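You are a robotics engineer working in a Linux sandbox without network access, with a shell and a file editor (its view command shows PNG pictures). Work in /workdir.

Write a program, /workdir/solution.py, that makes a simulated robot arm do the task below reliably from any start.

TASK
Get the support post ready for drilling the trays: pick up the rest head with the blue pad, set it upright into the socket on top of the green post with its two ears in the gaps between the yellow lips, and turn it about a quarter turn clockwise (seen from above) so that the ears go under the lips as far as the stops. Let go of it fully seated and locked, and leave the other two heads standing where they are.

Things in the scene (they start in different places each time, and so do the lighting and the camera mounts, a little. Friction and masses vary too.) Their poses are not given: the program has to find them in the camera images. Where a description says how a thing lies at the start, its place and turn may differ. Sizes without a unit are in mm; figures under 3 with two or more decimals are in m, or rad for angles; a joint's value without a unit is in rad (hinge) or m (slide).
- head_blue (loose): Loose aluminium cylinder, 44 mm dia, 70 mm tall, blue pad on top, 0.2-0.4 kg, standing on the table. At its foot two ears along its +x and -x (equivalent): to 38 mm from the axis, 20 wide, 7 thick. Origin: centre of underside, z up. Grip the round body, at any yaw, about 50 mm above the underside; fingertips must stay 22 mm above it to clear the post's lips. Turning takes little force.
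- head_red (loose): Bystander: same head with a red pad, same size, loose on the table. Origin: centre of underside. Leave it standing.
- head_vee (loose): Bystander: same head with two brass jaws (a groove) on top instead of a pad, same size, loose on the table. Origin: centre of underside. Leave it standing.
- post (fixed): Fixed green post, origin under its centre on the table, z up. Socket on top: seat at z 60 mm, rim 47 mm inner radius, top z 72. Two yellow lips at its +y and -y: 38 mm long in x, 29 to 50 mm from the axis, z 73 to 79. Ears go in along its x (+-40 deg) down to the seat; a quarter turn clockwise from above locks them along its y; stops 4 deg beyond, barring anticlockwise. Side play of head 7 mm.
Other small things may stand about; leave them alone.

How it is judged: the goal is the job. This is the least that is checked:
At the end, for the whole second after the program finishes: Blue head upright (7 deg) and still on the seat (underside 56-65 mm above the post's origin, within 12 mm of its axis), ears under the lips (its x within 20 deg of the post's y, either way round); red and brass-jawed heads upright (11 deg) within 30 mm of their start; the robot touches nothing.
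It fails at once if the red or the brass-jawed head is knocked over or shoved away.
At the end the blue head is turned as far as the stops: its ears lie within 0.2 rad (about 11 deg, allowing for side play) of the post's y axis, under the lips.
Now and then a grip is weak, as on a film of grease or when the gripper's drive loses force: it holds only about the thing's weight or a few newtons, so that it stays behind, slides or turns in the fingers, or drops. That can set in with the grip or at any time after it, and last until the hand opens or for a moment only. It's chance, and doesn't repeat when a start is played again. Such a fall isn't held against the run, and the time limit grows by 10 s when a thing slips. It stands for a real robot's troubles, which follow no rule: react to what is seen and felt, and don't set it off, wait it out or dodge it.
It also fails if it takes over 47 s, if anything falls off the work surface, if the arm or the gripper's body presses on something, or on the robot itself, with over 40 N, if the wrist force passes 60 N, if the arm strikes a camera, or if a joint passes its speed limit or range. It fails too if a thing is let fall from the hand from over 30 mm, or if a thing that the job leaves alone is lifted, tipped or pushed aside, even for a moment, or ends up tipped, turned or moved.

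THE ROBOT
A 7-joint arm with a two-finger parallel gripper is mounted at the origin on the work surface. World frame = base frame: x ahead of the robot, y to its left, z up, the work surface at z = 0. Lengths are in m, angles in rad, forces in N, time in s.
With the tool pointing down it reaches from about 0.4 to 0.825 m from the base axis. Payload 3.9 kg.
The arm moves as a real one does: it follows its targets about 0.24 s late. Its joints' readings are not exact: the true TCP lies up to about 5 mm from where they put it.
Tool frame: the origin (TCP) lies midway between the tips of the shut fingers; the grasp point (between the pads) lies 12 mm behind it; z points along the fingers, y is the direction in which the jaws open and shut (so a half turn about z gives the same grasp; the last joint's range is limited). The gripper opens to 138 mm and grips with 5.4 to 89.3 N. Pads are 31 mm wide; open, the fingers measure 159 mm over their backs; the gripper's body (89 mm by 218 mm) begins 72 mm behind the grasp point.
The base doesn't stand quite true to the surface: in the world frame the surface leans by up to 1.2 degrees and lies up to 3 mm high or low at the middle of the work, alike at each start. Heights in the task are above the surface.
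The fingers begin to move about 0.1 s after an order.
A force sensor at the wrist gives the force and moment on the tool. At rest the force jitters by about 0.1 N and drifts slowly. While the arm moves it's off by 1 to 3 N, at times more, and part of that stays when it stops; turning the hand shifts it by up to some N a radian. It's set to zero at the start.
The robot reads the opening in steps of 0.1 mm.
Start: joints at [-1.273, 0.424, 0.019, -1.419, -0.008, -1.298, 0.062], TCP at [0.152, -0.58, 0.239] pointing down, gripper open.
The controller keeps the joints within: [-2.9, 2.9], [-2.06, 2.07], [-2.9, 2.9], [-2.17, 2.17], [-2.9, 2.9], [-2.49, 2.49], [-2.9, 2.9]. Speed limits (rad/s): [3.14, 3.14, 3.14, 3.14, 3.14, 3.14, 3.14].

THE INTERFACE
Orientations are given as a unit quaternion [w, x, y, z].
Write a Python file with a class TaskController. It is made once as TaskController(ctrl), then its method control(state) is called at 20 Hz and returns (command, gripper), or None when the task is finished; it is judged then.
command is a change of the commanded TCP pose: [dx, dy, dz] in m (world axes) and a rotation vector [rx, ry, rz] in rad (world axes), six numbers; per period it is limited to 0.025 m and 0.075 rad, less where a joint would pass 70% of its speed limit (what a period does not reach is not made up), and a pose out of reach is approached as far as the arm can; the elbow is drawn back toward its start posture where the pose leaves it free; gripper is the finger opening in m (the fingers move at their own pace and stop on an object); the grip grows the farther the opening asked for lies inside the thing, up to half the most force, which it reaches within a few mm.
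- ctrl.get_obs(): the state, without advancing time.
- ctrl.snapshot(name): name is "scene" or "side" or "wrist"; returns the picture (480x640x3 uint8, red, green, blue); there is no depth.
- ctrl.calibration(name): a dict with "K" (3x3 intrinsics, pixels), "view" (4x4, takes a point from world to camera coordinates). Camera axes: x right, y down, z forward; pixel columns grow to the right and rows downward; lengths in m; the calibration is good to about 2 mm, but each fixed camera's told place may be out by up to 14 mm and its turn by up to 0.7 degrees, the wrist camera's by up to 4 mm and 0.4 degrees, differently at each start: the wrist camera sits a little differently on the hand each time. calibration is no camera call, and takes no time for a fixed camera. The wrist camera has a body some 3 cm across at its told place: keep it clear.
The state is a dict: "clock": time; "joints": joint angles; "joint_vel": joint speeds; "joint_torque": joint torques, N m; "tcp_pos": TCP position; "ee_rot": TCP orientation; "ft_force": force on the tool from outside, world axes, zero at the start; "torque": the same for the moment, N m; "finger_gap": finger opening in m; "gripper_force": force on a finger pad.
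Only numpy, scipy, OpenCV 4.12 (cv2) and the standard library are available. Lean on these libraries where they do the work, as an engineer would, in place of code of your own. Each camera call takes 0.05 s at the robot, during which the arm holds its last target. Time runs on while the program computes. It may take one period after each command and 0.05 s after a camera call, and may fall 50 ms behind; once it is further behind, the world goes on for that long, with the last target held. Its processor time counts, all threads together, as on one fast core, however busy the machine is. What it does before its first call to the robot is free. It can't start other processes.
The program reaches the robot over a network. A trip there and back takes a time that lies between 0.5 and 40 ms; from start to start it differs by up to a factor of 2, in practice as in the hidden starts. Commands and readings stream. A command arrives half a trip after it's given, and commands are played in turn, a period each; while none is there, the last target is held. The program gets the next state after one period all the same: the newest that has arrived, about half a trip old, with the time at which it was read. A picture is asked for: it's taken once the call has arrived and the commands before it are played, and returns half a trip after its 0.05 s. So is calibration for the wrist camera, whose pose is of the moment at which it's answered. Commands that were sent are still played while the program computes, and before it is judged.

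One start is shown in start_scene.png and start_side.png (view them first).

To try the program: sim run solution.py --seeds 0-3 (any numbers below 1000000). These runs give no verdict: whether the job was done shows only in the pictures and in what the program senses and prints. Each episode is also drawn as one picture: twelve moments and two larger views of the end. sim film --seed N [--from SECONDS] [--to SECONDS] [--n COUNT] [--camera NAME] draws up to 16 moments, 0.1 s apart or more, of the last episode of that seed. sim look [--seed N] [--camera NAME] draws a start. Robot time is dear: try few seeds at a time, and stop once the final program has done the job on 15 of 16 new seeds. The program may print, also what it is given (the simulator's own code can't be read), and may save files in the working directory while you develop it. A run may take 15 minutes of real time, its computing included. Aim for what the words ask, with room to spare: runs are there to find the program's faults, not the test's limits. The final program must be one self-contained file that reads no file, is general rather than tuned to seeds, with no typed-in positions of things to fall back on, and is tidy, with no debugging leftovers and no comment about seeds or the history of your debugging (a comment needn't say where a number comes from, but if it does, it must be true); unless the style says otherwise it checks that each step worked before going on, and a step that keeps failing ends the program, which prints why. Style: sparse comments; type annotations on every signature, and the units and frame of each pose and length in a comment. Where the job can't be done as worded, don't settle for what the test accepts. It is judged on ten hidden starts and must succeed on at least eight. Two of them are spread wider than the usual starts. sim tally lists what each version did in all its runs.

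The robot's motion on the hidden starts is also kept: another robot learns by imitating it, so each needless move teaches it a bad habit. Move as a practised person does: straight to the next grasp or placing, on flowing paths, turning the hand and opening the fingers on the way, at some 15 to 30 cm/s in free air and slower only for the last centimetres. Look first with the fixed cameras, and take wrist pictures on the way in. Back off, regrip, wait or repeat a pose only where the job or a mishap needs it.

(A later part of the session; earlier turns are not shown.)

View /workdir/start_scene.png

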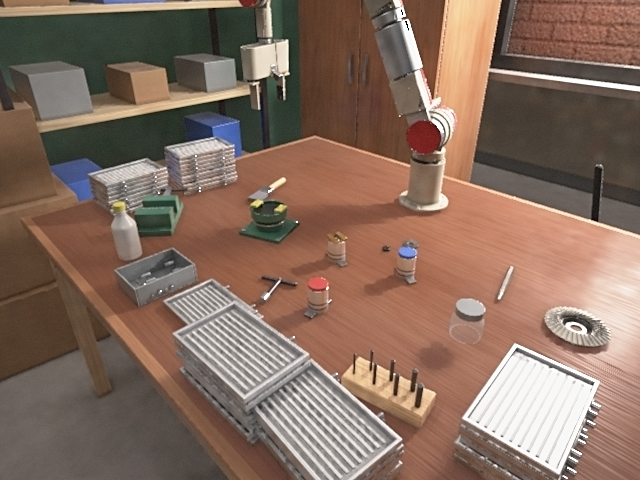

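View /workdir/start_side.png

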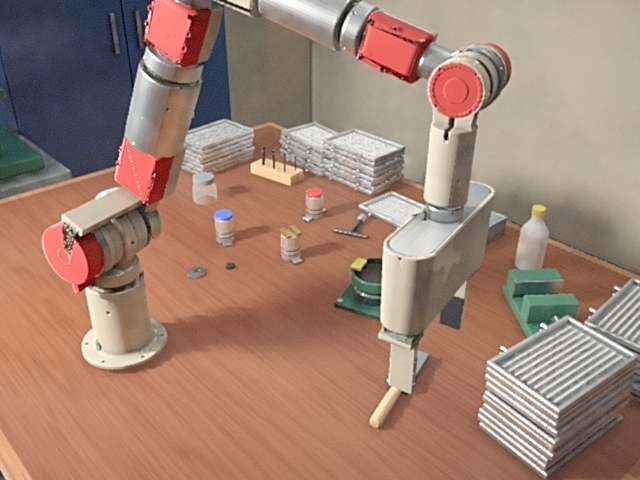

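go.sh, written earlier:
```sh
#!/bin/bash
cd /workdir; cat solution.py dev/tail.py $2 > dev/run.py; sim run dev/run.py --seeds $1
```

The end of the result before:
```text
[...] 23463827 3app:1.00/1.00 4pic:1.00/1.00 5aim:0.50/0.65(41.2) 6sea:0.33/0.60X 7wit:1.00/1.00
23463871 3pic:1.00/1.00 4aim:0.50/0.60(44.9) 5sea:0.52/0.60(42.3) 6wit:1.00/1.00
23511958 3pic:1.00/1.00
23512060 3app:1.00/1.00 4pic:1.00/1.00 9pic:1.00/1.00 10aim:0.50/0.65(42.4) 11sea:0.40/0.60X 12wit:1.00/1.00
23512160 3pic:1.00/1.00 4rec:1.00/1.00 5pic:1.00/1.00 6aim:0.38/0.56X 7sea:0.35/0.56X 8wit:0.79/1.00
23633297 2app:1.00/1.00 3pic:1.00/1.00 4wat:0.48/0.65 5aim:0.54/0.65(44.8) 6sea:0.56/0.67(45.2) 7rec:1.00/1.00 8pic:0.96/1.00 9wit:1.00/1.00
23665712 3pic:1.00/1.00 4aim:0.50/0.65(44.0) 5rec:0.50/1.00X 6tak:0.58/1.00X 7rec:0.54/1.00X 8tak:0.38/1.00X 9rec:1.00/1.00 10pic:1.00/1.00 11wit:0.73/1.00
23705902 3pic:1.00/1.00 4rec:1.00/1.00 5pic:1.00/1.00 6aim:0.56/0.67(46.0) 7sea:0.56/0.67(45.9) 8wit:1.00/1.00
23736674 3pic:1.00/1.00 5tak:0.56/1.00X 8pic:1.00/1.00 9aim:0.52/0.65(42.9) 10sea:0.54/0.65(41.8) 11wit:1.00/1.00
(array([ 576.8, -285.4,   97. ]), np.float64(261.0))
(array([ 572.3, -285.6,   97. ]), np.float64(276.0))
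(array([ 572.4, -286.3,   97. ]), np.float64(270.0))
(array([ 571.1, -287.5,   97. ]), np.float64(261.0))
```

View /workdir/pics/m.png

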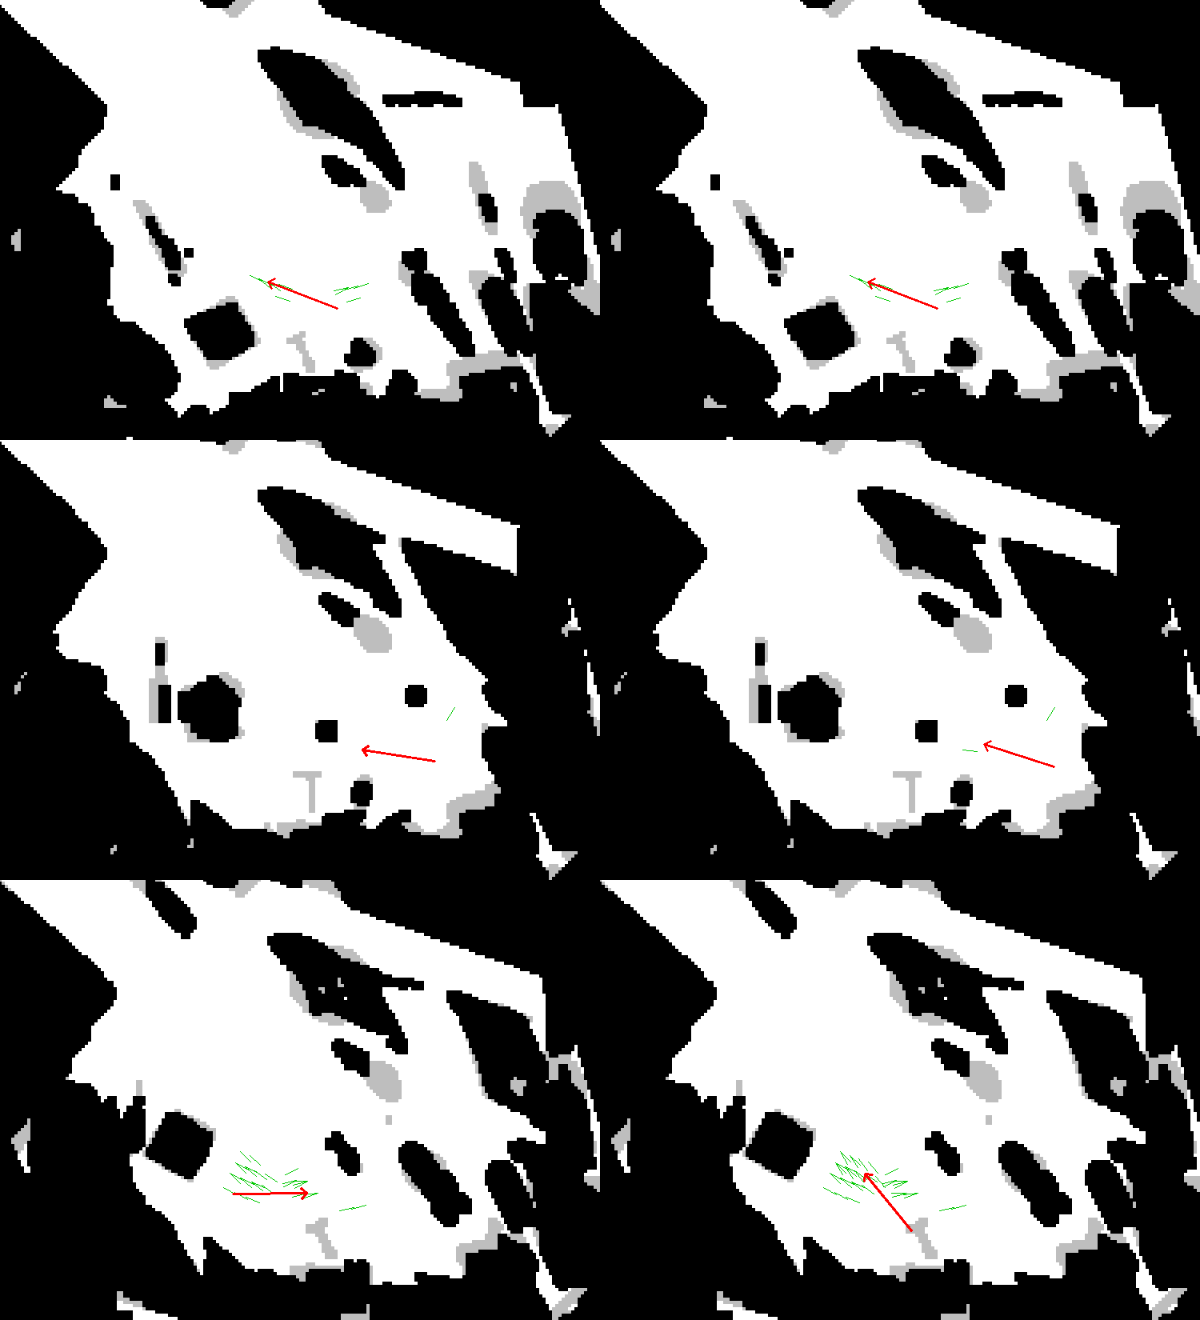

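```bash
cd /workdir; python3 - <<'E'
s=open('solution.py').read()
def rep(a,b):
    global s
    assert s.count(a)==1,(a,s.count(a)); s=s.replace(a,b)
rep('''    finger_gap: float

''','''    finger_gap: float  # m
    horizon: int  # the pixel row from which the gripper's body fills the picture

''')
rep('''"""Mask of the pixels that none of the convex solids covers."""
        clear = np.pad(np.ones(self.image.shape[:2], np.uint8)[1:-1, 1:-1], 1)
''','''"""Mask of the pixels above the horizon that none of the convex solids covers."""
        clear = np.zeros(self.image.shape[:2], np.uint8)
        clear[1 : self.horizon - 2, 1:-1] = 1
''')
a=s.index("    def gripper_solid"); b=s.index("def body_solid")
s=s[:a]+'''    def hand_solids(self) -> list[Array]:
        """The fingers and their carriers; figures in the tool frame, m."""
        half = self.finger_gap / 2
        parts = []
        for side in (1, -1):
            parts.append(box((-0.014, 0.014), (side * (half - 0.001), side * (half + 0.012)), (-0.08, 0.0)))
            parts.append(box((-0.014, 0.014), (side * half, side * (half + 0.04)), (-0.075,)))
        return [transform(self.tool, part) for part in parts]


def find_horizon(image: Array) -> int:
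    """The row of the long straight edge that the gripper's body draws low in a wrist picture."""
    first, last = int(0.6 * len(image)), int(0.82 * len(image))
    change = np.abs(image[first + 2 : last + 2].astype(int) - image[first - 2 : last - 2]).sum(axis=-1)
    return first + int(np.median(change, axis=1).argmax())


'''+s[b:]
rep('''    solids = [view.gripper_solid()]
    pad, clear = view.mask(blue, 0.12), view.uncovered(solids)
''','''    pad, clear = view.mask(blue, 0.12), view.uncovered([])
''')
rep("0.0, 0.0]), solids)\n    seen = view.visible(head.place(outline), solids).mean()\n    return head.origin if matched > max(0.68 * seen, 0.4) else None","0.0, 0.0]), [])\n    seen = view.visible(head.place(outline), []).mean()\n    return head.origin if matched > max(0.68 * seen, 0.45) else None")
rep('''        self.opening = OPEN

    def read''','''        self.opening = OPEN
        self.horizons: list[int] = []  # pixel rows

    def read''')
rep('''        view = View(np.empty((480, 640)), intrinsics, tool @ self.mount, tool, self.state["finger_gap"])''','''        view = View(np.empty((480, 640)), intrinsics, tool @ self.mount, tool, self.state["finger_gap"], 330)''')
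rep('''            camera = tool @ self.mount
        else:
            camera, tool = np.linalg.inv(calibration["view"]), tool_frame(self.state)
''','''            self.horizons.append(find_horizon(image))
            camera, horizon = tool @ self.mount, int(np.median(self.horizons))
        else:
            camera, tool, horizon = np.linalg.inv(calibration["view"]), tool_frame(self.state), len(image)
''')
rep('''camera, tool, self.state["finger_gap"]))''','''camera, tool, self.state["finger_gap"], horizon))''')
a=s.index("    # The arm reaches this tilt"); b=s.index("            poses.append(")
s=s[:a]+'''    leans = np.radians(np.outer((1, -1), range(40, 111, 10))).ravel()  # from the arm's heading
    for azimuth, radius, lean in product(np.radians(range(-85, 51, 3)), np.arange(0.45, 0.63, 0.025), leans):
        twist = wrap(lean + (np.pi if pitch < 0 else 0.0))
        wrist = np.hypot(radius + 0.35 * np.cos(lean), 0.35 * np.sin(lean))  # m from the base axis
        if -1.9 < twist < 2.2 and 0.6 < wrist < 0.84:
'''+s[b:]
open('solution.py','w').write(s)
for f in ('dev/g.py','dev/h.py'):
    t=open(f).read().replace("View(**p['v'])","mk(p)").replace("np.set_printoptions","def mk(p): return View(**{**p['v'],'horizon':find_horizon(p['v']['image']) if p['n']=='wrist' else 480})\nnp.set_printoptions",1)
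    t=t.replace("out=[]","out=[]; H=[]").replace("f.m=None;","H.append(v.horizon); f.m=None;").replace("print(fn[6:14],*out)","print(fn[6:14],min(H),max(H),*out)")
    open(f,'w').write(t)
E
time python3 dev/g.py; python3 dev/h.py
```

```text
31
47
6
13
72
135
22951873 343 344 3pic:1.00/1.00 4pic:1.00/1.00 5aim:0.69/0.79(36.0) 6sea:0.71/0.81(36.0) 7wit:0.96/1.00
23031425 343 343 3app:1.00/1.00 4pic:1.00/1.00
23031431 350 351 3pic:1.00/1.00
23031472 347 348 2app:1.00/1.00 3pic:1.00/1.00
23463804 350 351 3pic:1.00/1.00 4aim:0.90/1.00(41.5) 5sea:0.90/1.00(41.4) 6wit:0.88/1.00
23463827 345 346 3app:1.00/1.00 4pic:1.00/1.00 5aim:0.73/0.85(40.4) 6sea:0.67/0.85(40.5) 7wit:1.00/1.00
23463871 348 349 3pic:1.00/1.00 4aim:0.65/0.85(42.6) 5sea:0.60/0.83(41.8) 6wit:1.00/1.00
23511958 347 349 3pic:1.00/1.00
23512060 342 343 3app:1.00/1.00 4pic:1.00/1.00 9pic:1.00/1.00 10aim:0.69/0.83(41.6) 11sea:0.65/0.85(41.9) 12wit:1.00/1.00
23512160 350 351 3pic:1.00/1.00 4rec:1.00/1.00 5pic:1.00/1.00 6aim:0.88/0.94(41.5) 7sea:0.83/0.94(41.9) 8wit:0.79/1.00
23633297 328 330 2app:1.00/1.00 3pic:1.00/1.00 4wat:0.52/0.71 5aim:0.54/0.73(51.4) 6sea:0.38/0.79X 7rec:1.00/1.00 8pic:0.96/1.00 9wit:1.00/1.00
23665712 325 326 3pic:1.00/1.00 4aim:0.50/0.65(44.7) 5rec:0.50/1.00X 6tak:0.58/1.00X 7rec:0.54/1.00X 8tak:0.38/1.00X 9rec:1.00/1.00 10pic:1.00/1.00 11wit:0.73/1.00
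23705902 339 342 3pic:1.00/1.00 4rec:1.00/1.00 5pic:1.00/1.00 6aim:0.69/0.85(44.3) 7sea:0.71/0.83(43.9) 8wit:1.00/1.00
23736674 347 348 3pic:1.00/1.00 5tak:0.56/1.00X 8pic:1.00/1.00 9aim:0.83/0.92(41.3) 10sea:0.77/0.90(40.9) 11wit:1.00/1.00
(array([ 576.8, -285.4,   97. ]), np.float64(261.0))
(array([ 572.3, -285.6,   97. ]), np.float64(276.0))
(array([ 572.4, -286.3,   97. ]), np.float64(270.0))
(array([ 571.1, -287.5,   97. ]), np.float64(261.0))

real	0m2.819s
user	0m2.989s
sys	0m0.283s
```

```bash
cd /workdir; cat > dev/k.py <<'E'
import sys; sys.path.insert(0,'/workdir')
import solution as S
from solution import *
import pickle
def mk(p): return View(**{**p['v'],'horizon':find_horizon(p['v']['image'])})
def tr(fr,ev,arg):
    if fr.f_code.co_name!='fit_outline': return None
    if ev=='return': global L,RET; L=dict(fr.f_locals); RET=arg
    return tr
t=[];u=[]
for r,i in (('22951873',5),('23633297',5),('23633297',6),('23665712',4),('23463871',5)):
    v=mk(pickle.load(open(f'data/r{r}.pkl','rb'))['pics'][i]); sys.settrace(tr); measure_head(v); sys.settrace(None)
    f=v.image.astype(float); b=np.clip(blue(f)*2+60,0,255).astype(np.uint8); b2=np.clip(blue(f)/(f.max(-1)+25)*400+60,0,255).astype(np.uint8)
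    col=[]
    for src in (v.image[...,::-1],cv2.cvtColor(b,8),cv2.cvtColor(b2,8)):
        im=cv2.resize(src[220:350,240:370],None,fx=2.7,fy=2.7,interpolation=cv2.INTER_CUBIC); P=lambda q:((q-[239.5,219.5])*2.7).astype(np.int32)
        if not col:
            cv2.polylines(im,[P(v.project(L['guess'].place(L['points'])))],True,(0,255,255)); cv2.polylines(im,[P(v.project(RET[0].place(L['points'])))],True,(0,255,0))
            for e in P(L['edges']): cv2.circle(im,tuple(map(int,e)),2,(0,0,255),-1)
        col.append(im)
    t.append(np.vstack(col))
cv2.imwrite('pics/m.png',np.hstack(t))
E
python3 dev/k.py
```

View /workdir/pics/m.png

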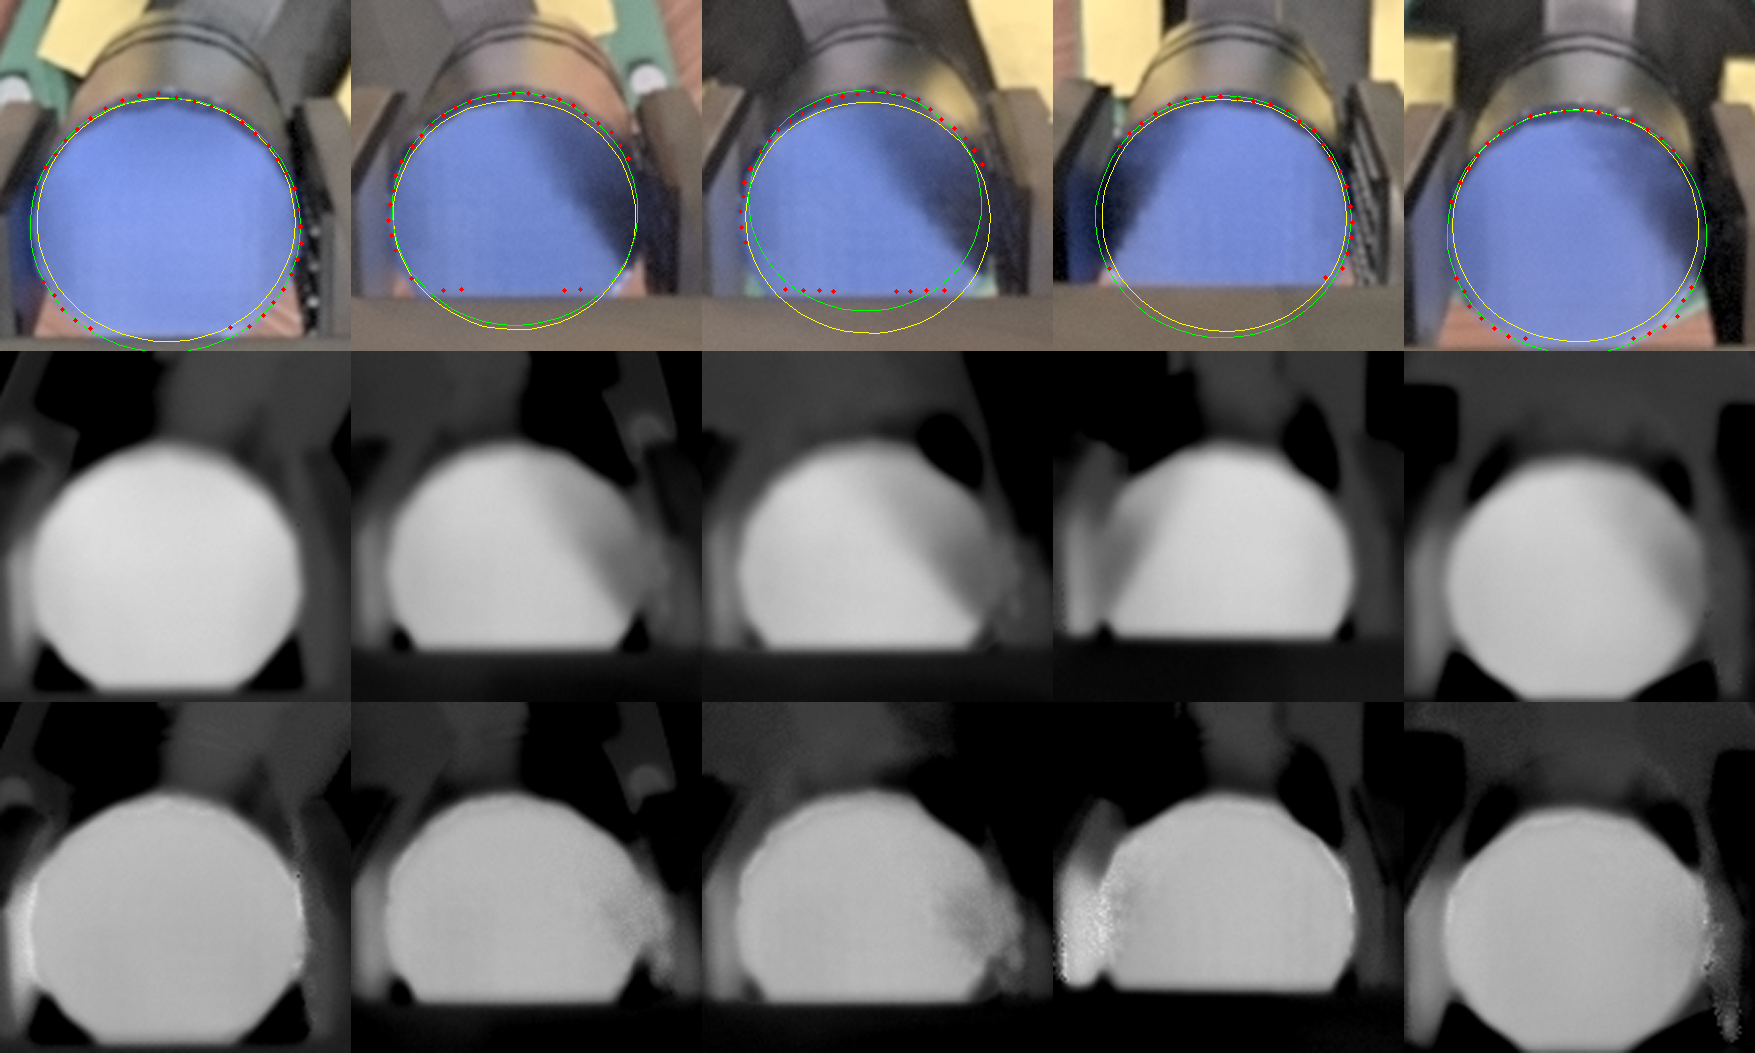

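```bash
cd /workdir; python3 - <<'E'
s=open('solution.py').read()
def rep(a,b):
    global s
    assert s.count(a)==1,(a,s.count(a)); s=s.replace(a,b)
rep('''        drop *= view.visible(lines, solids)
        peak = drop.max(axis=1)
        good = peak > max(0.35 * np.percentile(peak, 90), 1.0)
''','''        clear = binary_erosion(view.visible(lines, solids), np.ones((1, 3)), border_value=1)
        peak = drop.max(axis=1) * clear[np.arange(len(points)), drop.argmax(axis=1)]
        good = peak > max(0.25 * np.percentile(peak, 90), 1.0)
''')
rep("import binary_opening,","import binary_erosion, binary_opening,")
rep("self.horizon - 2","self.horizon - 3")
rep("for reach in (0.008, 0.003):","for reach in (0.008, 0.004, 0.0025):")
a=s.index("        yaw = heading(view.tool[:3, 0])\n"); b=s.index("    # ---- picking")
s=s[:a]+'''        yaw = heading(view.tool[:3, 0])
        expected = Placement(transform(view.tool, self.held), yaw + self.ear_angle)
        head = self.sight_head(view, expected.yaw) or expected
        if abs(head.origin[2] - expected.origin[2]) < 0.005:  # no slide; the fingers blur the pad's size
            top = view.on_level(view.project(head.origin + UP * HEAD_HEIGHT), expected.origin[2] + HEAD_HEIGHT)
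            head.origin = top - UP * HEAD_HEIGHT
        self.held, self.ear_angle = transform(np.linalg.inv(view.tool), head.origin), wrap(head.yaw - yaw, np.pi)
        return head

'''+s[b:]
open('solution.py','w').write(s)
E
python3 dev/h.py; dev/go.sh 100-105 | grep -vE "contrast|spot_|drawn"
```

```text
22951873 343 344 3pic:1.00/1.00 4pic:1.00/1.00 5aim:0.71/0.79(35.8) 6sea:0.73/0.77(35.5) 7wit:1.00/1.00
23031425 343 343 3app:1.00/1.00 4pic:1.00/1.00
23031431 350 351 3pic:1.00/1.00
23031472 347 348 2app:1.00/1.00 3pic:1.00/1.00
23463804 350 351 3pic:1.00/1.00 4aim:0.88/0.96(41.5) 5sea:0.83/0.94(41.3) 6wit:1.00/1.00
23463827 345 346 3app:1.00/1.00 4pic:1.00/1.00 5aim:0.71/0.83(40.1) 6sea:0.69/0.81(39.1) 7wit:1.00/1.00
23463871 348 349 3pic:1.00/1.00 4aim:0.69/0.83(42.4) 5sea:0.73/0.83(41.6) 6wit:1.00/1.00
23511958 347 349 3pic:1.00/1.00
23512060 342 343 3app:1.00/1.00 4pic:1.00/1.00 9pic:1.00/1.00 10aim:0.67/0.83(41.3) 11sea:0.62/0.81(41.3) 12wit:1.00/1.00
23512160 350 351 3pic:1.00/1.00 4rec:1.00/1.00 5pic:1.00/1.00 6aim:0.77/0.90(41.2) 7sea:0.77/0.90(41.5) 8wit:1.00/1.00
23633297 328 330 2app:1.00/1.00 3pic:1.00/1.00 4wat:0.58/0.69 5aim:0.58/0.69(44.3) 6sea:0.58/0.71(44.5) 7rec:1.00/1.00 8pic:1.00/1.00 9wit:1.00/1.00
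23665712 325 326 3pic:1.00/1.00 4aim:0.52/0.65(44.4) 5rec:0.50/1.00X 6tak:0.60/1.00X 7rec:0.50/1.00X 8tak:0.44/1.00X 9rec:1.00/1.00 10pic:1.00/1.00 11wit:0.98/1.00
23705902 339 342 3pic:1.00/1.00 4rec:1.00/1.00 5pic:1.00/1.00 6aim:0.71/0.81(43.6) 7sea:0.69/0.79(43.9) 8wit:1.00/1.00
23736674 347 348 3pic:1.00/1.00 5tak:0.60/1.00X 8pic:1.00/1.00 9aim:0.81/0.88(41.1) 10sea:0.77/0.88(40.6) 11wit:1.00/1.00
(array([ 576.8, -285.4,   97. ]), np.float64(261.0))
(array([ 572.3, -285.6,   97. ]), np.float64(276.0))
(array([ 572.4, -286.3,   97. ]), np.float64(270.0))
(array([ 571.1, -287.5,   97. ]), np.float64(261.0))
seed 100: ran (17.44 s)
  peaks (forces smoothed over 0.04 s; joint_speed as a share of its limit): {'wrist_N': 17.13, 'joint_speed': 0.34}
  printed:
    id 23915568
      2.65 #2 measure_post [ 599.8 -293.1   -1.3] -31.2
      4.23 #3 measure_head [660.1 104.6   2.9] tool [-37.5 -38.2 154.9]
      4.23 #3 measure_ears -78.0
      9.47 #4 measure_head [ 599.2 -278.7  118.9] tool [-0.5  0.9 43.8]
      9.47 #4 measure_ears -36.0
      9.47 #4 measure_post [ 594.9 -300.3   -0.1] -31.7
      11.35 #5 measure_head [ 594.9 -300.8   62.8] tool [-0.5  0.8 44. ]
      11.35 #5 measure_ears -34.0
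      lock: turn left -2.8 maxMz 0.80 q7 1.72
      16.13 #6 measure_head [ 599.6 -296.6   64.8] tool [ -5.2  -0.5 104. ]
    The blue head is seated and locked.
seed 101: ran (18.13 s)
  peaks (forces smoothed over 0.04 s; joint_speed as a share of its limit): {'wrist_N': 18.43, 'joint_speed': 0.4}
  printed:
    id 23915362
      3.08 #2 measure_post [ 529.4 -280.2    2.7] 6.4
      5.06 #3 measure_head [357.9 268.7   0.8] tool [-33.2   0.1 161.2]
      5.06 #3 measure_ears -72.0
      10.90 #4 measure_head [ 524.9 -264.3  114.4] tool [-1.8  1.2 42.8]
      10.90 #4 measure_ears 4.0
      10.90 #4 measure_post [ 529.1 -284.4    2.5] 6.2
      12.68 #5 measure_head [ 529.7 -285.9   64. ] tool [-1.2  1.3 42.4]
      12.68 #5 measure_ears 6.0
      lock: turn left 1.3 maxMz 0.17 q7 0.96
      16.82 #6 measure_head [ 528.3 -278.1   64.8] tool [ -5.8   2.3 103. ]
    The blue head is seated and locked.
seed 102: ran (16.34 s)
  peaks (forces smoothed over 0.04 s; joint_speed as a share of its limit): {'wrist_N': 19.24, 'joint_speed': 0.34}
  printed:
    id 23915593
      2.34 #2 measure_post [ 575.  -252.    -3.6] -13.7
      4.15 #4 measure_head [578.8  98.8  -2.4] tool [ 15.5 -20.2 160.5]
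      4.15 #4 measure_ears 30.0
      8.47 #5 measure_head [ 573.8 -235.2  113.6] tool [ 0.1  0.4 43.5]
      8.47 #5 measure_ears -12.0
      8.47 #5 measure_post [ 573.9 -253.9   -3.6] -14.0
      10.46 #6 measure_head [ 573.5 -254.5   56.5] tool [-0.   0.3 43.5]
      10.46 #6 measure_ears -14.0
      lock: turn left -1.9 maxMz 0.31 q7 1.76
      15.03 #7 measure_head [ 574.  -248.9   58.1] tool [ -4.    3.4 103.4]
    The blue head is seated and locked.
seed 103: ran (16.72 s)
  peaks (forces smoothed over 0.04 s; joint_speed as a share of its limit): {'wrist_N': 13.4, 'joint_speed': 0.51}
  printed:
    id 23915523
      2.83 #2 measure_post [ 516.9 -304.2    1.9] 24.6
      4.41 #3 measure_head [407.6 141.5   0.1] tool [-17.9   5.  159.2]
      4.41 #3 measure_ears -74.0
      9.09 #4 measure_head [ 512.8 -287.6  113.1] tool [-0.3  2.5 44.1]
      9.09 #4 measure_ears 22.0
      9.09 #4 measure_post [ 519.4 -308.6    1.4] 24.2
      10.88 #5 measure_head [ 519.9 -309.    62.9] tool [ 0.2  2.7 43.7]
      10.88 #5 measure_ears 28.0
      lock: turn left 0.8 maxMz 0.89 q7 0.62
      15.41 #6 measure_head [ 517.6 -304.8   62. ] tool [ -2.4   0.3 106.1]
    The blue head is seated and locked.
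seed 104: ran (16.91 s)
  peaks (forces smoothed over 0.04 s; joint_speed as a share of its limit): {'wrist_N': 17.68, 'joint_speed': 0.34}
  printed:
    id 23937986
      3.03 #2 measure_post [ 601.2 -206.2    0.1] -25.8
      4.21 #3 measure_head [610.5 126.2   1.1] tool [-18.6 -37.2 157. ]
      4.21 #3 measure_ears -64.0
      9.13 #4 measure_head [ 597.3 -189.9  118.2] tool [-6.5  0.3 43.5]
      9.13 #4 measure_ears -28.0
      9.13 #4 measure_post [ 600.  -206.8    0.6] -26.0
      11.02 #5 measure_head [ 600.3 -207.3   60.3] tool [-6.2 -0.  43.7]
      11.02 #5 measure_ears -22.0
      lock: turn left 0.6 maxMz 0.74 q7 1.79
      15.60 #6 measure_head [ 606.8 -200.5   63.2] tool [ -8.3   4.7 102.8]
    The blue head is seated and locked.
seed 105: ran (16.65 s)
  peaks (forces smoothed over 0.04 s; joint_speed as a share of its limit): {'wrist_N': 18.2, 'joint_speed': 0.52}
  printed:
    id 23938992
      3.18 #2 measure_post [ 585.8 -144.3    0.3] 0.8
      4.22 #3 measure_head [402.6 138.8   1.7] tool [-44.8 -19.5 157.1]
      4.22 #3 measure_ears -84.0
      9.21 #4 measure_head [ 572.6 -133.3  113.3] tool [-2.   4.4 43.4]
      9.21 #4 measure_ears -4.0
      9.21 #4 measure_post [ 590.6 -148.9    0.2] 0.5
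      11.14 #5 measure_head [ 590.9 -149.4   59.9] tool [-1.9  4.4 43.8]
      11.14 #5 measure_ears 0.0
      lock: turn left 0.3 maxMz 0.17 q7 1.16
      15.33 #6 measure_head [ 584.9 -139.5   62. ] tool [ -6.2   6.2 103.5]
    The blue head is seated and locked.
6 run
```

```bash
cd /workdir; python3 dev/log.py 23937986 3.8 7 2; python3 dev/log.py 23937986 10.6 15 3; echo; python3 dev/log.py 23938992 10.6 15 3; python3 dev/sway.py 23915568 23915362 23915593 23915523 23937986 23938992
```

View /workdir/pics/m.png

```text
3.83 [581.5  29.8 176.7 -65.2] v26 e [ -7.5 -61.    7.   -1. ] F [1.2 0.2 0.4] Mz 0.00 g 74.0 0 q7 1.32 pick/approach
3.93 [583.1  52.7 174.9 -64.8] v23 e [ -6.  -48.8   7.6  -0.7] F [ 0.2  0.2 -0.2] Mz -0.01 g 74.0 0 q7 1.35 pick/until
4.03 [583.7  72.8 173.2 -64.4] v20 e [ -5.4 -35.3  11.   -0.4] F [ 0.2  0.6 -1.3] Mz 0.02 g 74.0 0 q7 1.38 pick/until
4.13 [584.6  90.5 171.  -64. ] v18 e [ -5.2 -20.6  23.3   0. ] F [-0.   1.3 -0.1] Mz 0.01 g 74.0 0 q7 1.40 pick/until
4.31 [587.  106.  162.2 -63.9] v10 e [-5.5 -7.  23.5  0.1] F [-1.1  0.7 -0.5] Mz -0.00 g 74.0 0 q7 1.42 pick/until
4.41 [589.2 109.  156.5 -64.1] v7 e [-6.5 -6.4 26.7 -0.1] F [ 0.  -0.6 -0.1] Mz 0.01 g 74.0 0 q7 1.43 pick/until
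4.51 [592.8 109.9 149.  -64.3] v8 e [-5.9 -7.7 28.3 -0.3] F [-0.8  0.1  0.1] Mz -0.00 g 74.0 0 q7 1.43 pick/until
4.61 [596.4 109.4 140.6 -64.7] v9 e [ -5.3 -10.4  28.   -0.7] F [-0.1  0.2 -0.2] Mz -0.00 g 74.0 0 q7 1.44 pick/until
4.71 [599.9 107.6 131.5 -65. ] v10 e [ -4.9 -14.5  24.1  -1. ] F [-0.  -0.1 -0.3] Mz -0.00 g 74.0 0 q7 1.44 pick/until
4.81 [600.9 108.7 122.3 -65. ] v9 e [ -7.  -15.6  17.2  -1. ] F [ 0.1 -1.1  0.8] Mz -0.01 g 74.0 0 q7 1.44 pick/until
4.91 [601.3 114.1 114.2 -64.7] v10 e [ -8.9 -11.9   9.2  -0.7] F [-0.6 -0.2 -0.1] Mz -0.01 g 74.0 0 q7 1.44 pick/until
5.01 [601.  121.7 107.3 -64.1] v10 e [-9.6 -4.5  2.3 -0.1] F [-0.2 -0.9 -0.8] Mz 0.01 g 74.0 0 q7 1.44 pick/until
5.11 [601.8 127.4 104.5 -63.7] v6 e [-8.7  1.2  0.9  0.4] F [-0.5  0.1  0.1] Mz -0.01 g 74.0 0 q7 1.44 pick/descend/until
5.21 [605.5 130.9 104.3 -63.6] v5 e [-5.   4.7  5.   0.4] F [ 0.1  0.7 -0.3] Mz 0.00 g 74.0 0 q7 1.44 pick/descend/until
5.31 [609.1 130.3 103.7 -63.8] v4 e [-1.4  4.1 11.4  0.2] F [-0.3 -0.4  0.2] Mz 0.00 g 74.0 0 q7 1.44 pick/descend/until
5.41 [610.1 126.4 101.4 -64.2] v5 e [-0.5  0.2 16.8 -0.2] F [ 0.1  0.1 -0.4] Mz -0.01 g 74.0 0 q7 1.44 pick/descend/until
5.51 [612.  121.4  97.7 -64.7] v7 e [ 1.5 -4.8 20.8 -0.7] F [-0.   0.3 -0.2] Mz -0.02 g 74.0 0 q7 1.44 pick/descend/until
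5.61 [613.9 118.1  93.3 -65. ] v6 e [ 3.4 -8.1 24.1 -1. ] F [ 0.3 -1.  -0. ] Mz -0.00 g 74.0 0 q7 1.44 pick/descend/until
5.71 [613.8 121.4  86.3 -64.8] v8 e [ 3.2 -4.8 24.8 -0.7] F [-0.2 -0.5  0.4] Mz -0.01 g 74.0 0 q7 1.44 pick/descend/until
5.81 [612.  128.   77.7 -64.2] v11 e [ 1.4  1.8 22.4 -0.2] F [ 1.1  1.1 -0.5] Mz -0.01 g 74.0 0 q7 1.44 pick/descend/until
5.91 [610.6 131.2  69.7 -63.9] v9 e [ 0.1  5.  17.9  0.1] F [0.3 0.8 0.6] Mz 0.00 g 74.0 0 q7 1.43 pick/descend/until
6.01 [609.7 131.9  62.5 -63.8] v7 e [-0.8  5.6 11.3  0.2] F [ 0.3  0.4 -0.2] Mz -0.02 g 74.0 0 q7 1.43 pick/descend/until
6.11 [609.8 129.9  57.1 -63.9] v6 e [-0.7  3.7  5.9  0.1] F [-0.  -0.5 -0.8] Mz -0.02 g 74.0 0 q7 1.43 pick/descend/until
6.21 [610.5 126.1  53.8 -64.3] v5 e [-0.1 -0.1  2.7 -0.3] F [-0.6  0.3 -0.7] Mz -0.02 g 74.0 0 q7 1.43 pick/close/until
6.31 [611.5 120.9  52.3 -64.8] v6 e [ 1.  -5.3  1.2 -0.8] F [ 0.2 -0.7 -0.5] Mz -0.02 g 74.0 0 q7 1.43 pick/close/until
6.41 [611.3 119.   51.7 -64.9] v2 e [ 0.7 -7.2  0.6 -0.9] F [ 0.5 -1.   0.1] Mz -0.01 g 63.0 0 q7 1.43 pick/close/until
6.51 [612.  124.5  51.2 -64.6] v6 e [ 1.5 -1.7 -0.4 -0.6] F [ 0.2 -0.5  1.7] Mz -0.01 g 43.3 45 q7 1.43 carry/lift/until
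6.61 [611.5 126.2  51.2 -64.2] v2 e [ 0.9  0.  -4.3 -0.2] F [ 0.5 -0.3  2.5] Mz 0.01 g 43.3 45 q7 1.42 carry/lift/until
6.71 [611.4 126.1  51.1 -64.3] v0 e [  0.9  -0.1 -12.   -0.3] F [0.6 0.1 2.7] Mz -0.02 g 43.3 45 q7 1.42 carry/lift/until
6.81 [610.8 126.   51.2 -64.3] v1 e [  0.3  -0.2 -23.6  -0.3] F [ 2.1 -0.1  1.5] Mz -0.00 g 43.3 45 q7 1.42 carry/lift/until
6.91 [606.9 125.3  51.4 -64.3] v4 e [ -3.7  -0.9 -38.7  -0.3] F [ 1.7  0.3 -2.4] Mz 0.00 g 43.3 45 q7 1.42 carry/lift/until
10.73 [ 605.8 -209.9  117.4  -26.1] v3 e [-0.2 -0.5  4.8 -0.3] F [-0.1  0.5 -3.4] Mz -0.02 g 43.3 45 q7 0.21 seat/set_down
10.88 [ 605.9 -210.   116.1  -26.1] v1 e [-0.  -0.6 -1.5 -0.3] F [-0.3  0.8  3.6] Mz -0.01 g 43.3 45 q7 0.21 seat/set_down
11.12 [ 605.9 -210.   116.1  -26.1] v0 e [-0.  -0.6 -1.5  0.8] F [-0.   1.   7.9] Mz -0.02 g 43.3 45 q7 0.21 lock/lock
11.27 [ 605.8 -210.   116.1  -26.3] v0 e [-0.1 -0.6 -1.6  4. ] F [0.2 0.6 7.6] Mz -0.00 g 43.3 45 q7 0.21 lock/lock
11.42 [ 605.4 -210.1  116.1  -27.8] v0 e [-0.6 -0.7 -1.5  7.9] F [-0.3  1.   6.1] Mz -0.01 g 43.3 45 q7 0.23 lock/lock
11.57 [ 604.3 -210.   116.1  -31.2] v1 e [-1.7 -0.6 -1.5 12.3] F [-0.   0.4  6.4] Mz 0.00 g 43.3 45 q7 0.28 lock/lock
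11.72 [ 603.1 -209.5  116.1  -36.6] v1 e [-2.8 -0.1 -1.6 16.7] F [-0.4  0.7  6.6] Mz 0.02 g 43.3 45 q7 0.37 lock/lock
11.87 [ 602.7 -208.9  116.1  -44.2] v1 e [-3.3  0.5 -1.6 19.4] F [-0.6  1.3  6.5] Mz 0.02 g 43.3 45 q7 0.48 lock/lock
12.02 [ 602.6 -208.6  116.1  -53.4] v0 e [-3.4  0.8 -1.6 20.5] F [-1.6  0.9  7. ] Mz 0.02 g 43.3 45 q7 0.62 lock/lock
12.17 [ 602.8 -208.5  116.1  -63.3] v0 e [-3.2  0.9 -1.6 20.9] F [-0.4  1.1  5.7] Mz 0.03 g 43.3 45 q7 0.78 lock/lock
12.32 [ 603.  -208.4  116.1  -73.5] v0 e [-3.   1.  -1.5 21. ] F [0.1 0.9 6.3] Mz 0.04 g 43.3 45 q7 0.94 lock/lock
12.47 [ 603.4 -208.5  116.1  -83.8] v0 e [-2.6  0.9 -1.5 19.4] F [-0.6  0.7  7.7] Mz 0.02 g 43.3 45 q7 1.10 lock/lock
12.62 [ 604.  -208.5  116.1  -93.5] v0 e [-2.   0.9 -1.6 16.1] F [-0.1  0.   7.2] Mz 0.05 g 43.3 45 q7 1.25 lock/lock
12.77 [ 604.5 -208.2  116.1 -101.9] v0 e [-1.4  1.2 -1.5 12. ] F [-0.2  0.6  6.4] Mz 0.02 g 43.3 45 q7 1.39 lock/lock
12.92 [ 604.7 -207.8  116.1 -108.3] v0 e [-1.2  1.6 -1.5  8.6] F [-0.1  0.3  6.3] Mz 0.02 g 43.3 45 q7 1.49 lock/lock
13.07 [ 604.9 -207.3  116.1 -112.8] v0 e [-1.   2.1 -1.5  5.6] F [0.4 0.2 6.3] Mz 0.02 g 43.3 45 q7 1.57 lock/lock
13.22 [ 605.1 -207.   116.1 -115.9] v0 e [-0.9  2.4 -1.5  3.9] F [0.2 0.5 6.2] Mz 0.02 g 43.3 45 q7 1.63 lock/lock
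13.37 [ 605.1 -206.9  116.1 -118.1] v0 e [-0.8  2.5 -1.6  3.1] F [-0.3  0.   6.3] Mz 0.02 g 43.3 45 q7 1.66 lock/lock
13.52 [ 605.4 -206.6  116.1 -119.7] v0 e [-0.5  2.8 -1.6  2.9] F [-1.   0.4  9.7] Mz 0.03 g 43.3 45 q7 1.70 lock/lock
13.67 [ 605.7 -206.4  116.  -121. ] v0 e [-0.3  3.  -1.6  2.9] F [-1.   0.9 14.2] Mz 0.05 g 43.3 45 q7 1.73 lock/lock
13.82 [ 605.3 -206.   116.  -122.2] v0 e [-0.7  3.4 -1.6  3.1] F [-1.4  0.4 18.3] Mz 0.19 g 43.3 45 q7 1.75 lock/lock
13.97 [ 604.8 -205.4  116.1 -123.5] v1 e [-1.2  4.  -1.6  3.1] F [-2.1  1.1 17.2] Mz 0.22 g 43.3 45 q7 1.78 lock/lock
14.12 [ 604.8 -205.3  116.1 -124. ] v0 e [-1.2  4.1 -1.5 -1.4] F [-3.5  1.1 16.5] Mz 0.74 g 43.3 45 q7 1.79 lock/lock/until
14.27 [ 605.  -205.3  116.2 -123.7] v0 e [-1.   4.1 -1.5 -1.1] F [-5.3  1.1 15.3] Mz 0.29 g 43.3 45 q7 1.79 lock/lock/until
14.42 [ 605.  -205.6  116.2 -123.2] v0 e [-0.9  3.8 -1.4 -0.6] F [-3.2  1.3 13.9] Mz 0.05 g 43.3 45 q7 1.79 withdraw/let_go/until
14.57 [ 606.1 -206.6  112.7 -122.9] v3 e [ 0.2  2.8 -6.8 -0.3] F [-0.2 -0.1  0.8] Mz 0.01 g 65.7 0 q7 1.79 withdraw/until
14.72 [ 604.9 -210.7  113.7 -123.1] v3 e [ -1.1  -1.3 -16.   -0.5] F [-1.3 -0.1 -0.6] Mz 0.02 g 73.7 0 q7 1.79 withdraw/until
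14.87 [ 604.5 -211.   118.8 -123.1] v3 e [ -1.4  -1.6 -25.9  -0.5] F [-0.1 -0.1  0.1] Mz 0.01 g 74.0 0 q7 1.80 withdraw/until

10.66 [ 591.9 -144.7  123.3   10.5] v4 e [ 0.1 -0.5  8.6 -0.3] F [-2.5 -1.8 -3.7] Mz -0.08 g 43.3 45 q7 -0.33 seat/set_down
10.81 [ 591.6 -144.6  118.3   10.5] v3 e [-0.1 -0.5  5.5 -0.3] F [-2.  -1.7 -3.7] Mz -0.07 g 43.3 45 q7 -0.34 seat/set_down
10.96 [ 591.8 -144.6  115.9   10.5] v2 e [ 0.1 -0.5  5.  -0.3] F [-2.  -1.1  1.2] Mz -0.08 g 43.3 45 q7 -0.34 seat/set_down
11.19 [ 592.  -144.7  115.7   10.4] v0 e [ 0.3 -0.5 -1.5  0.1] F [-1.2 -0.9  9.7] Mz -0.09 g 43.3 45 q7 -0.34 lock/lock
11.34 [ 592.  -144.7  115.7   10.4] v0 e [ 0.2 -0.5 -1.5  2.6] F [-1.2 -1.1  9.2] Mz -0.09 g 43.3 45 q7 -0.34 lock/lock
11.49 [ 591.7 -144.9  115.7    9.7] v0 e [-0.  -0.7 -1.5  6.7] F [-1.5 -1.2  7.8] Mz -0.06 g 43.3 45 q7 -0.33 lock/lock
11.64 [ 590.6 -145.3  115.8    7. ] v1 e [-1.1 -1.1 -1.5 11.1] F [-0.9 -2.1  5.6] Mz -0.06 g 43.3 45 q7 -0.29 lock/lock
11.79 [ 589.  -145.4  115.7    2.4] v1 e [-2.7 -1.3 -1.5 15.7] F [-1.3 -1.1  6.5] Mz -0.05 g 43.3 45 q7 -0.22 lock/lock
11.94 [ 587.6 -145.1  115.7   -4.4] v1 e [-4.1 -1.  -1.6 19.2] F [-1.4 -1.5  6.6] Mz -0.03 g 43.3 45 q7 -0.12 lock/lock
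12.09 [ 586.4 -144.5  115.6  -13.1] v1 e [-5.4 -0.3 -1.6 20.8] F [-2.6  0.   7.1] Mz -0.05 g 43.3 45 q7 0.02 lock/lock
12.24 [ 586.5 -143.9  115.6  -22.8] v0 e [-5.2  0.3 -1.6 21.4] F [-2.9 -0.1  7.6] Mz -0.03 g 43.3 45 q7 0.17 lock/lock
12.39 [ 586.7 -143.5  115.6  -32.9] v0 e [-5.1  0.7 -1.6 21.5] F [-1.3  0.3  6.8] Mz -0.01 g 43.3 45 q7 0.33 lock/lock
12.54 [ 586.9 -143.2  115.6  -43.1] v0 e [-4.8  0.9 -1.6 19.7] F [-1.7 -0.   7.7] Mz -0.03 g 43.3 45 q7 0.49 lock/lock
12.69 [ 587.1 -142.9  115.6  -52.8] v0 e [-4.7  1.2 -1.6 16.3] F [-1.8  0.5  6.5] Mz -0.01 g 43.3 45 q7 0.64 lock/lock
12.84 [ 587.2 -142.2  115.7  -61.1] v0 e [-4.5  1.9 -1.6 12.1] F [-1.2  0.1  7.5] Mz 0.03 g 43.3 45 q7 0.77 lock/lock
12.99 [ 587.4 -141.4  115.7  -67.4] v1 e [-4.3  2.7 -1.6  9. ] F [-0.6  0.9  7. ] Mz 0.01 g 43.3 45 q7 0.88 lock/lock
13.14 [ 587.6 -140.8  115.7  -72. ] v0 e [-4.1  3.3 -1.5  5.9] F [-0.5  0.9  7.3] Mz 0.03 g 43.3 45 q7 0.95 lock/lock
13.29 [ 587.8 -140.4  115.7  -75.2] v0 e [-4.   3.7 -1.5  4.1] F [-0.3  0.6  7. ] Mz 0.02 g 43.3 45 q7 1.01 lock/lock
13.44 [ 587.9 -140.2  115.7  -77.3] v0 e [-3.9  4.  -1.5  3.3] F [-0.   0.6  7.3] Mz 0.03 g 43.3 45 q7 1.05 lock/lock
13.59 [ 588.  -139.9  115.7  -79. ] v0 e [-3.7  4.2 -1.6  3.1] F [-1.   1.2 10.3] Mz 0.04 g 43.3 45 q7 1.08 lock/lock
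13.74 [ 588.6 -139.9  115.7  -80.3] v0 e [-3.1  4.3 -1.6  3.1] F [-0.6  0.8 13.2] Mz 0.08 g 43.3 45 q7 1.11 lock/lock
13.89 [ 589.4 -139.9  115.6  -81.6] v0 e [-2.4  4.2 -1.6  3.2] F [-0.4  1.  16.7] Mz 0.12 g 43.3 45 q7 1.13 lock/lock
14.04 [ 590.1 -139.9  115.6  -82.8] v0 e [-1.7  4.2 -1.6 -2. ] F [-0.5  0.1 17.7] Mz 0.14 g 43.3 45 q7 1.16 withdraw/let_go/until
14.19 [ 590.3 -140.2  115.5  -82.3] v0 e [-1.4  4.  -1.8 -1.4] F [ 0.1 -0.4  5.5] Mz 0.02 g 44.4 0 q7 1.16 withdraw/let_go/until
14.34 [ 591.3 -142.7  113.2  -81.6] v2 e [-0.5  1.4 -8.3 -0.7] F [ 0.4  0.2 -0.2] Mz 0.02 g 70.5 0 q7 1.15 withdraw/until
14.49 [ 591.  -147.6  114.8  -81.6] v3 e [ -0.7  -3.5 -19.4  -0.7] F [-0.2 -1.4 -0.5] Mz 0.01 g 73.9 0 q7 1.15 withdraw/until
14.64 [ 589.6 -145.2  120.5  -81.3] v4 e [ -2.1  -1.  -28.8  -0.4] F [ 0.2 -0.1 -0.2] Mz -0.01 g 74.0 0 q7 1.15 withdraw/until
14.79 [ 585.7 -144.   131.3  -81.3] v8 e [ -6.1   0.2 -33.   -0.4] F [-0.   0.5 -0.5] Mz 0.02 g 74.0 0 q7 1.16 withdraw/until
14.94 [ 590.7 -144.7  146.9  -81.2] v11 e [ -1.1  -0.6 -31.9  -0.3] F [ 0.5 -0.5 -0. ] Mz 0.03 g 74.0 0 q7 1.16 withdraw/until
```

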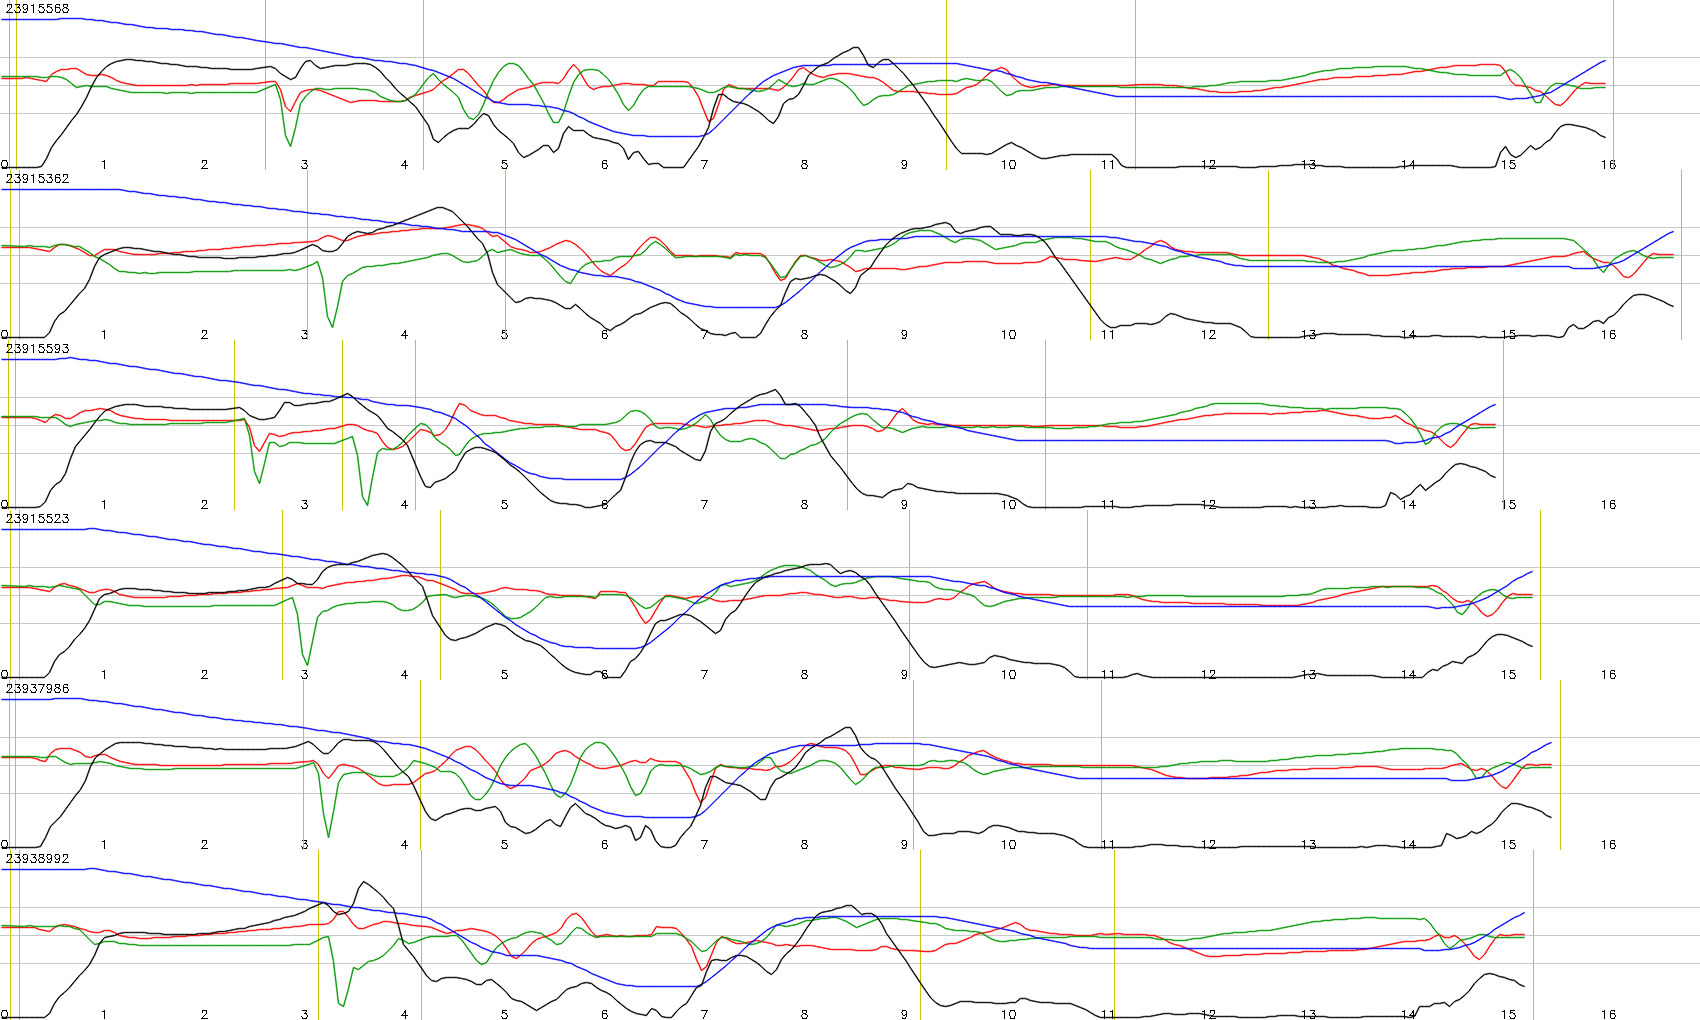

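```bash
cd /workdir; cat > dev/fx.py <<'E'
import sys; sys.path.insert(0,'/workdir')
from solution import *
import pickle,glob
np.set_printoptions(precision=0,suppress=True,linewidth=200)
def mk(p): return View(**{**p['v'],'horizon':find_horizon(p['v']['image']) if p['n']=='wrist' else 480})
seen=set(); E=[]
for fn in sorted(glob.glob('data/r*.pkl')):
    P=pickle.load(open(fn,'rb'))['pics']; V=[mk(p) for p in P]; key=tuple(V[0].camera[:3,3].round(4))
    if key in seen: continue
    h=next(measure_head(v) for v,p in zip(V,P) if p['tag']=='pick')
    g=next((g for v,p in zip(V,P) if p['n']=='wrist' and (g:=spot_post(v))),None)
    if g is None: continue
    seen.add(key); a,b=spot_head(V[:1]),spot_head(V[1:2]); ps=spot_post(V[0])
    ea=(a.origin-h)[:2]*1e3; eb=(b.origin-h)[:2]*1e3 if b else ea*np.nan
    px=V[0].project(ps.origin+UP*.076)-V[0].project(g.origin+UP*.076)
    ec=(V[0].on_level(V[0].project(a.origin+UP*.068)-px,.068)-h)[:2]*1e3
    ed=ea-(ps.origin-g.origin)[:2]*1e3
    print(fn[6:14],ea,eb,(ea+eb)/2,ec,ed); E.append([np.linalg.norm(x) for x in (ea,eb,(ea+eb)/2,ec,ed,.7*ec+.3*eb)])
print(np.nanmean(E,0),np.nanmax(E,0))
E
python3 dev/fx.py
```

```text
22951873 [-1. 30.] [-2.  6.] [-1. 18.] [12. 25.] [15. 26.]
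23031425 [9. 8.] [-12. -20.] [-1. -6.] [11. 11.] [12. 14.]
23031431 [12. 24.] [23. 23.] [18. 24.] [ 8. 11.] [ 1. -4.]
23031472 [22. 15.] [-13. -29.] [ 4. -7.] [ 5. 11.] [3. 6.]
23463827 [-0. 16.] [-26.   6.] [-13.  11.] [4. 9.] [5. 6.]
23463871 [15.  2.] [19. 19.] [17. 10.] [10. 14.] [ 9. 19.]
23633297 [-18. -15.] [-14.  -5.] [-16. -10.] [1. 9.] [-2. 12.]
23665712 [ 4. -3.] [ 3. 20.] [3. 9.] [10. 12.] [12. 28.]
23705902 [-4.  8.] [-14.   5.] [-9.  7.] [17. 10.] [16. 17.]
23915362 [15.  2.] [-14. -19.] [ 1. -9.] [17. 16.] [15. 27.]
23915523 [12. -1.] [-3. 31.] [ 4. 15.] [17.  9.] [17. 17.]
23915568 [-7. -9.] [-32. -25.] [-20. -17.] [13. 13.] [22. 36.]
23915593 [0. 6.] [-22. -34.] [-11. -14.] [4. 5.] [4. 6.]
23937986 [1. 6.] [-31. -17.] [-15.  -6.] [11. 16.] [14. 24.]
23938992 [-18. -17.] [ -2. -21.] [-10. -19.] [ 8. 11.] [ 5. 24.]
[16. 26. 16. 16. 21. 11.] [30. 41. 30. 28. 42. 21.]
```

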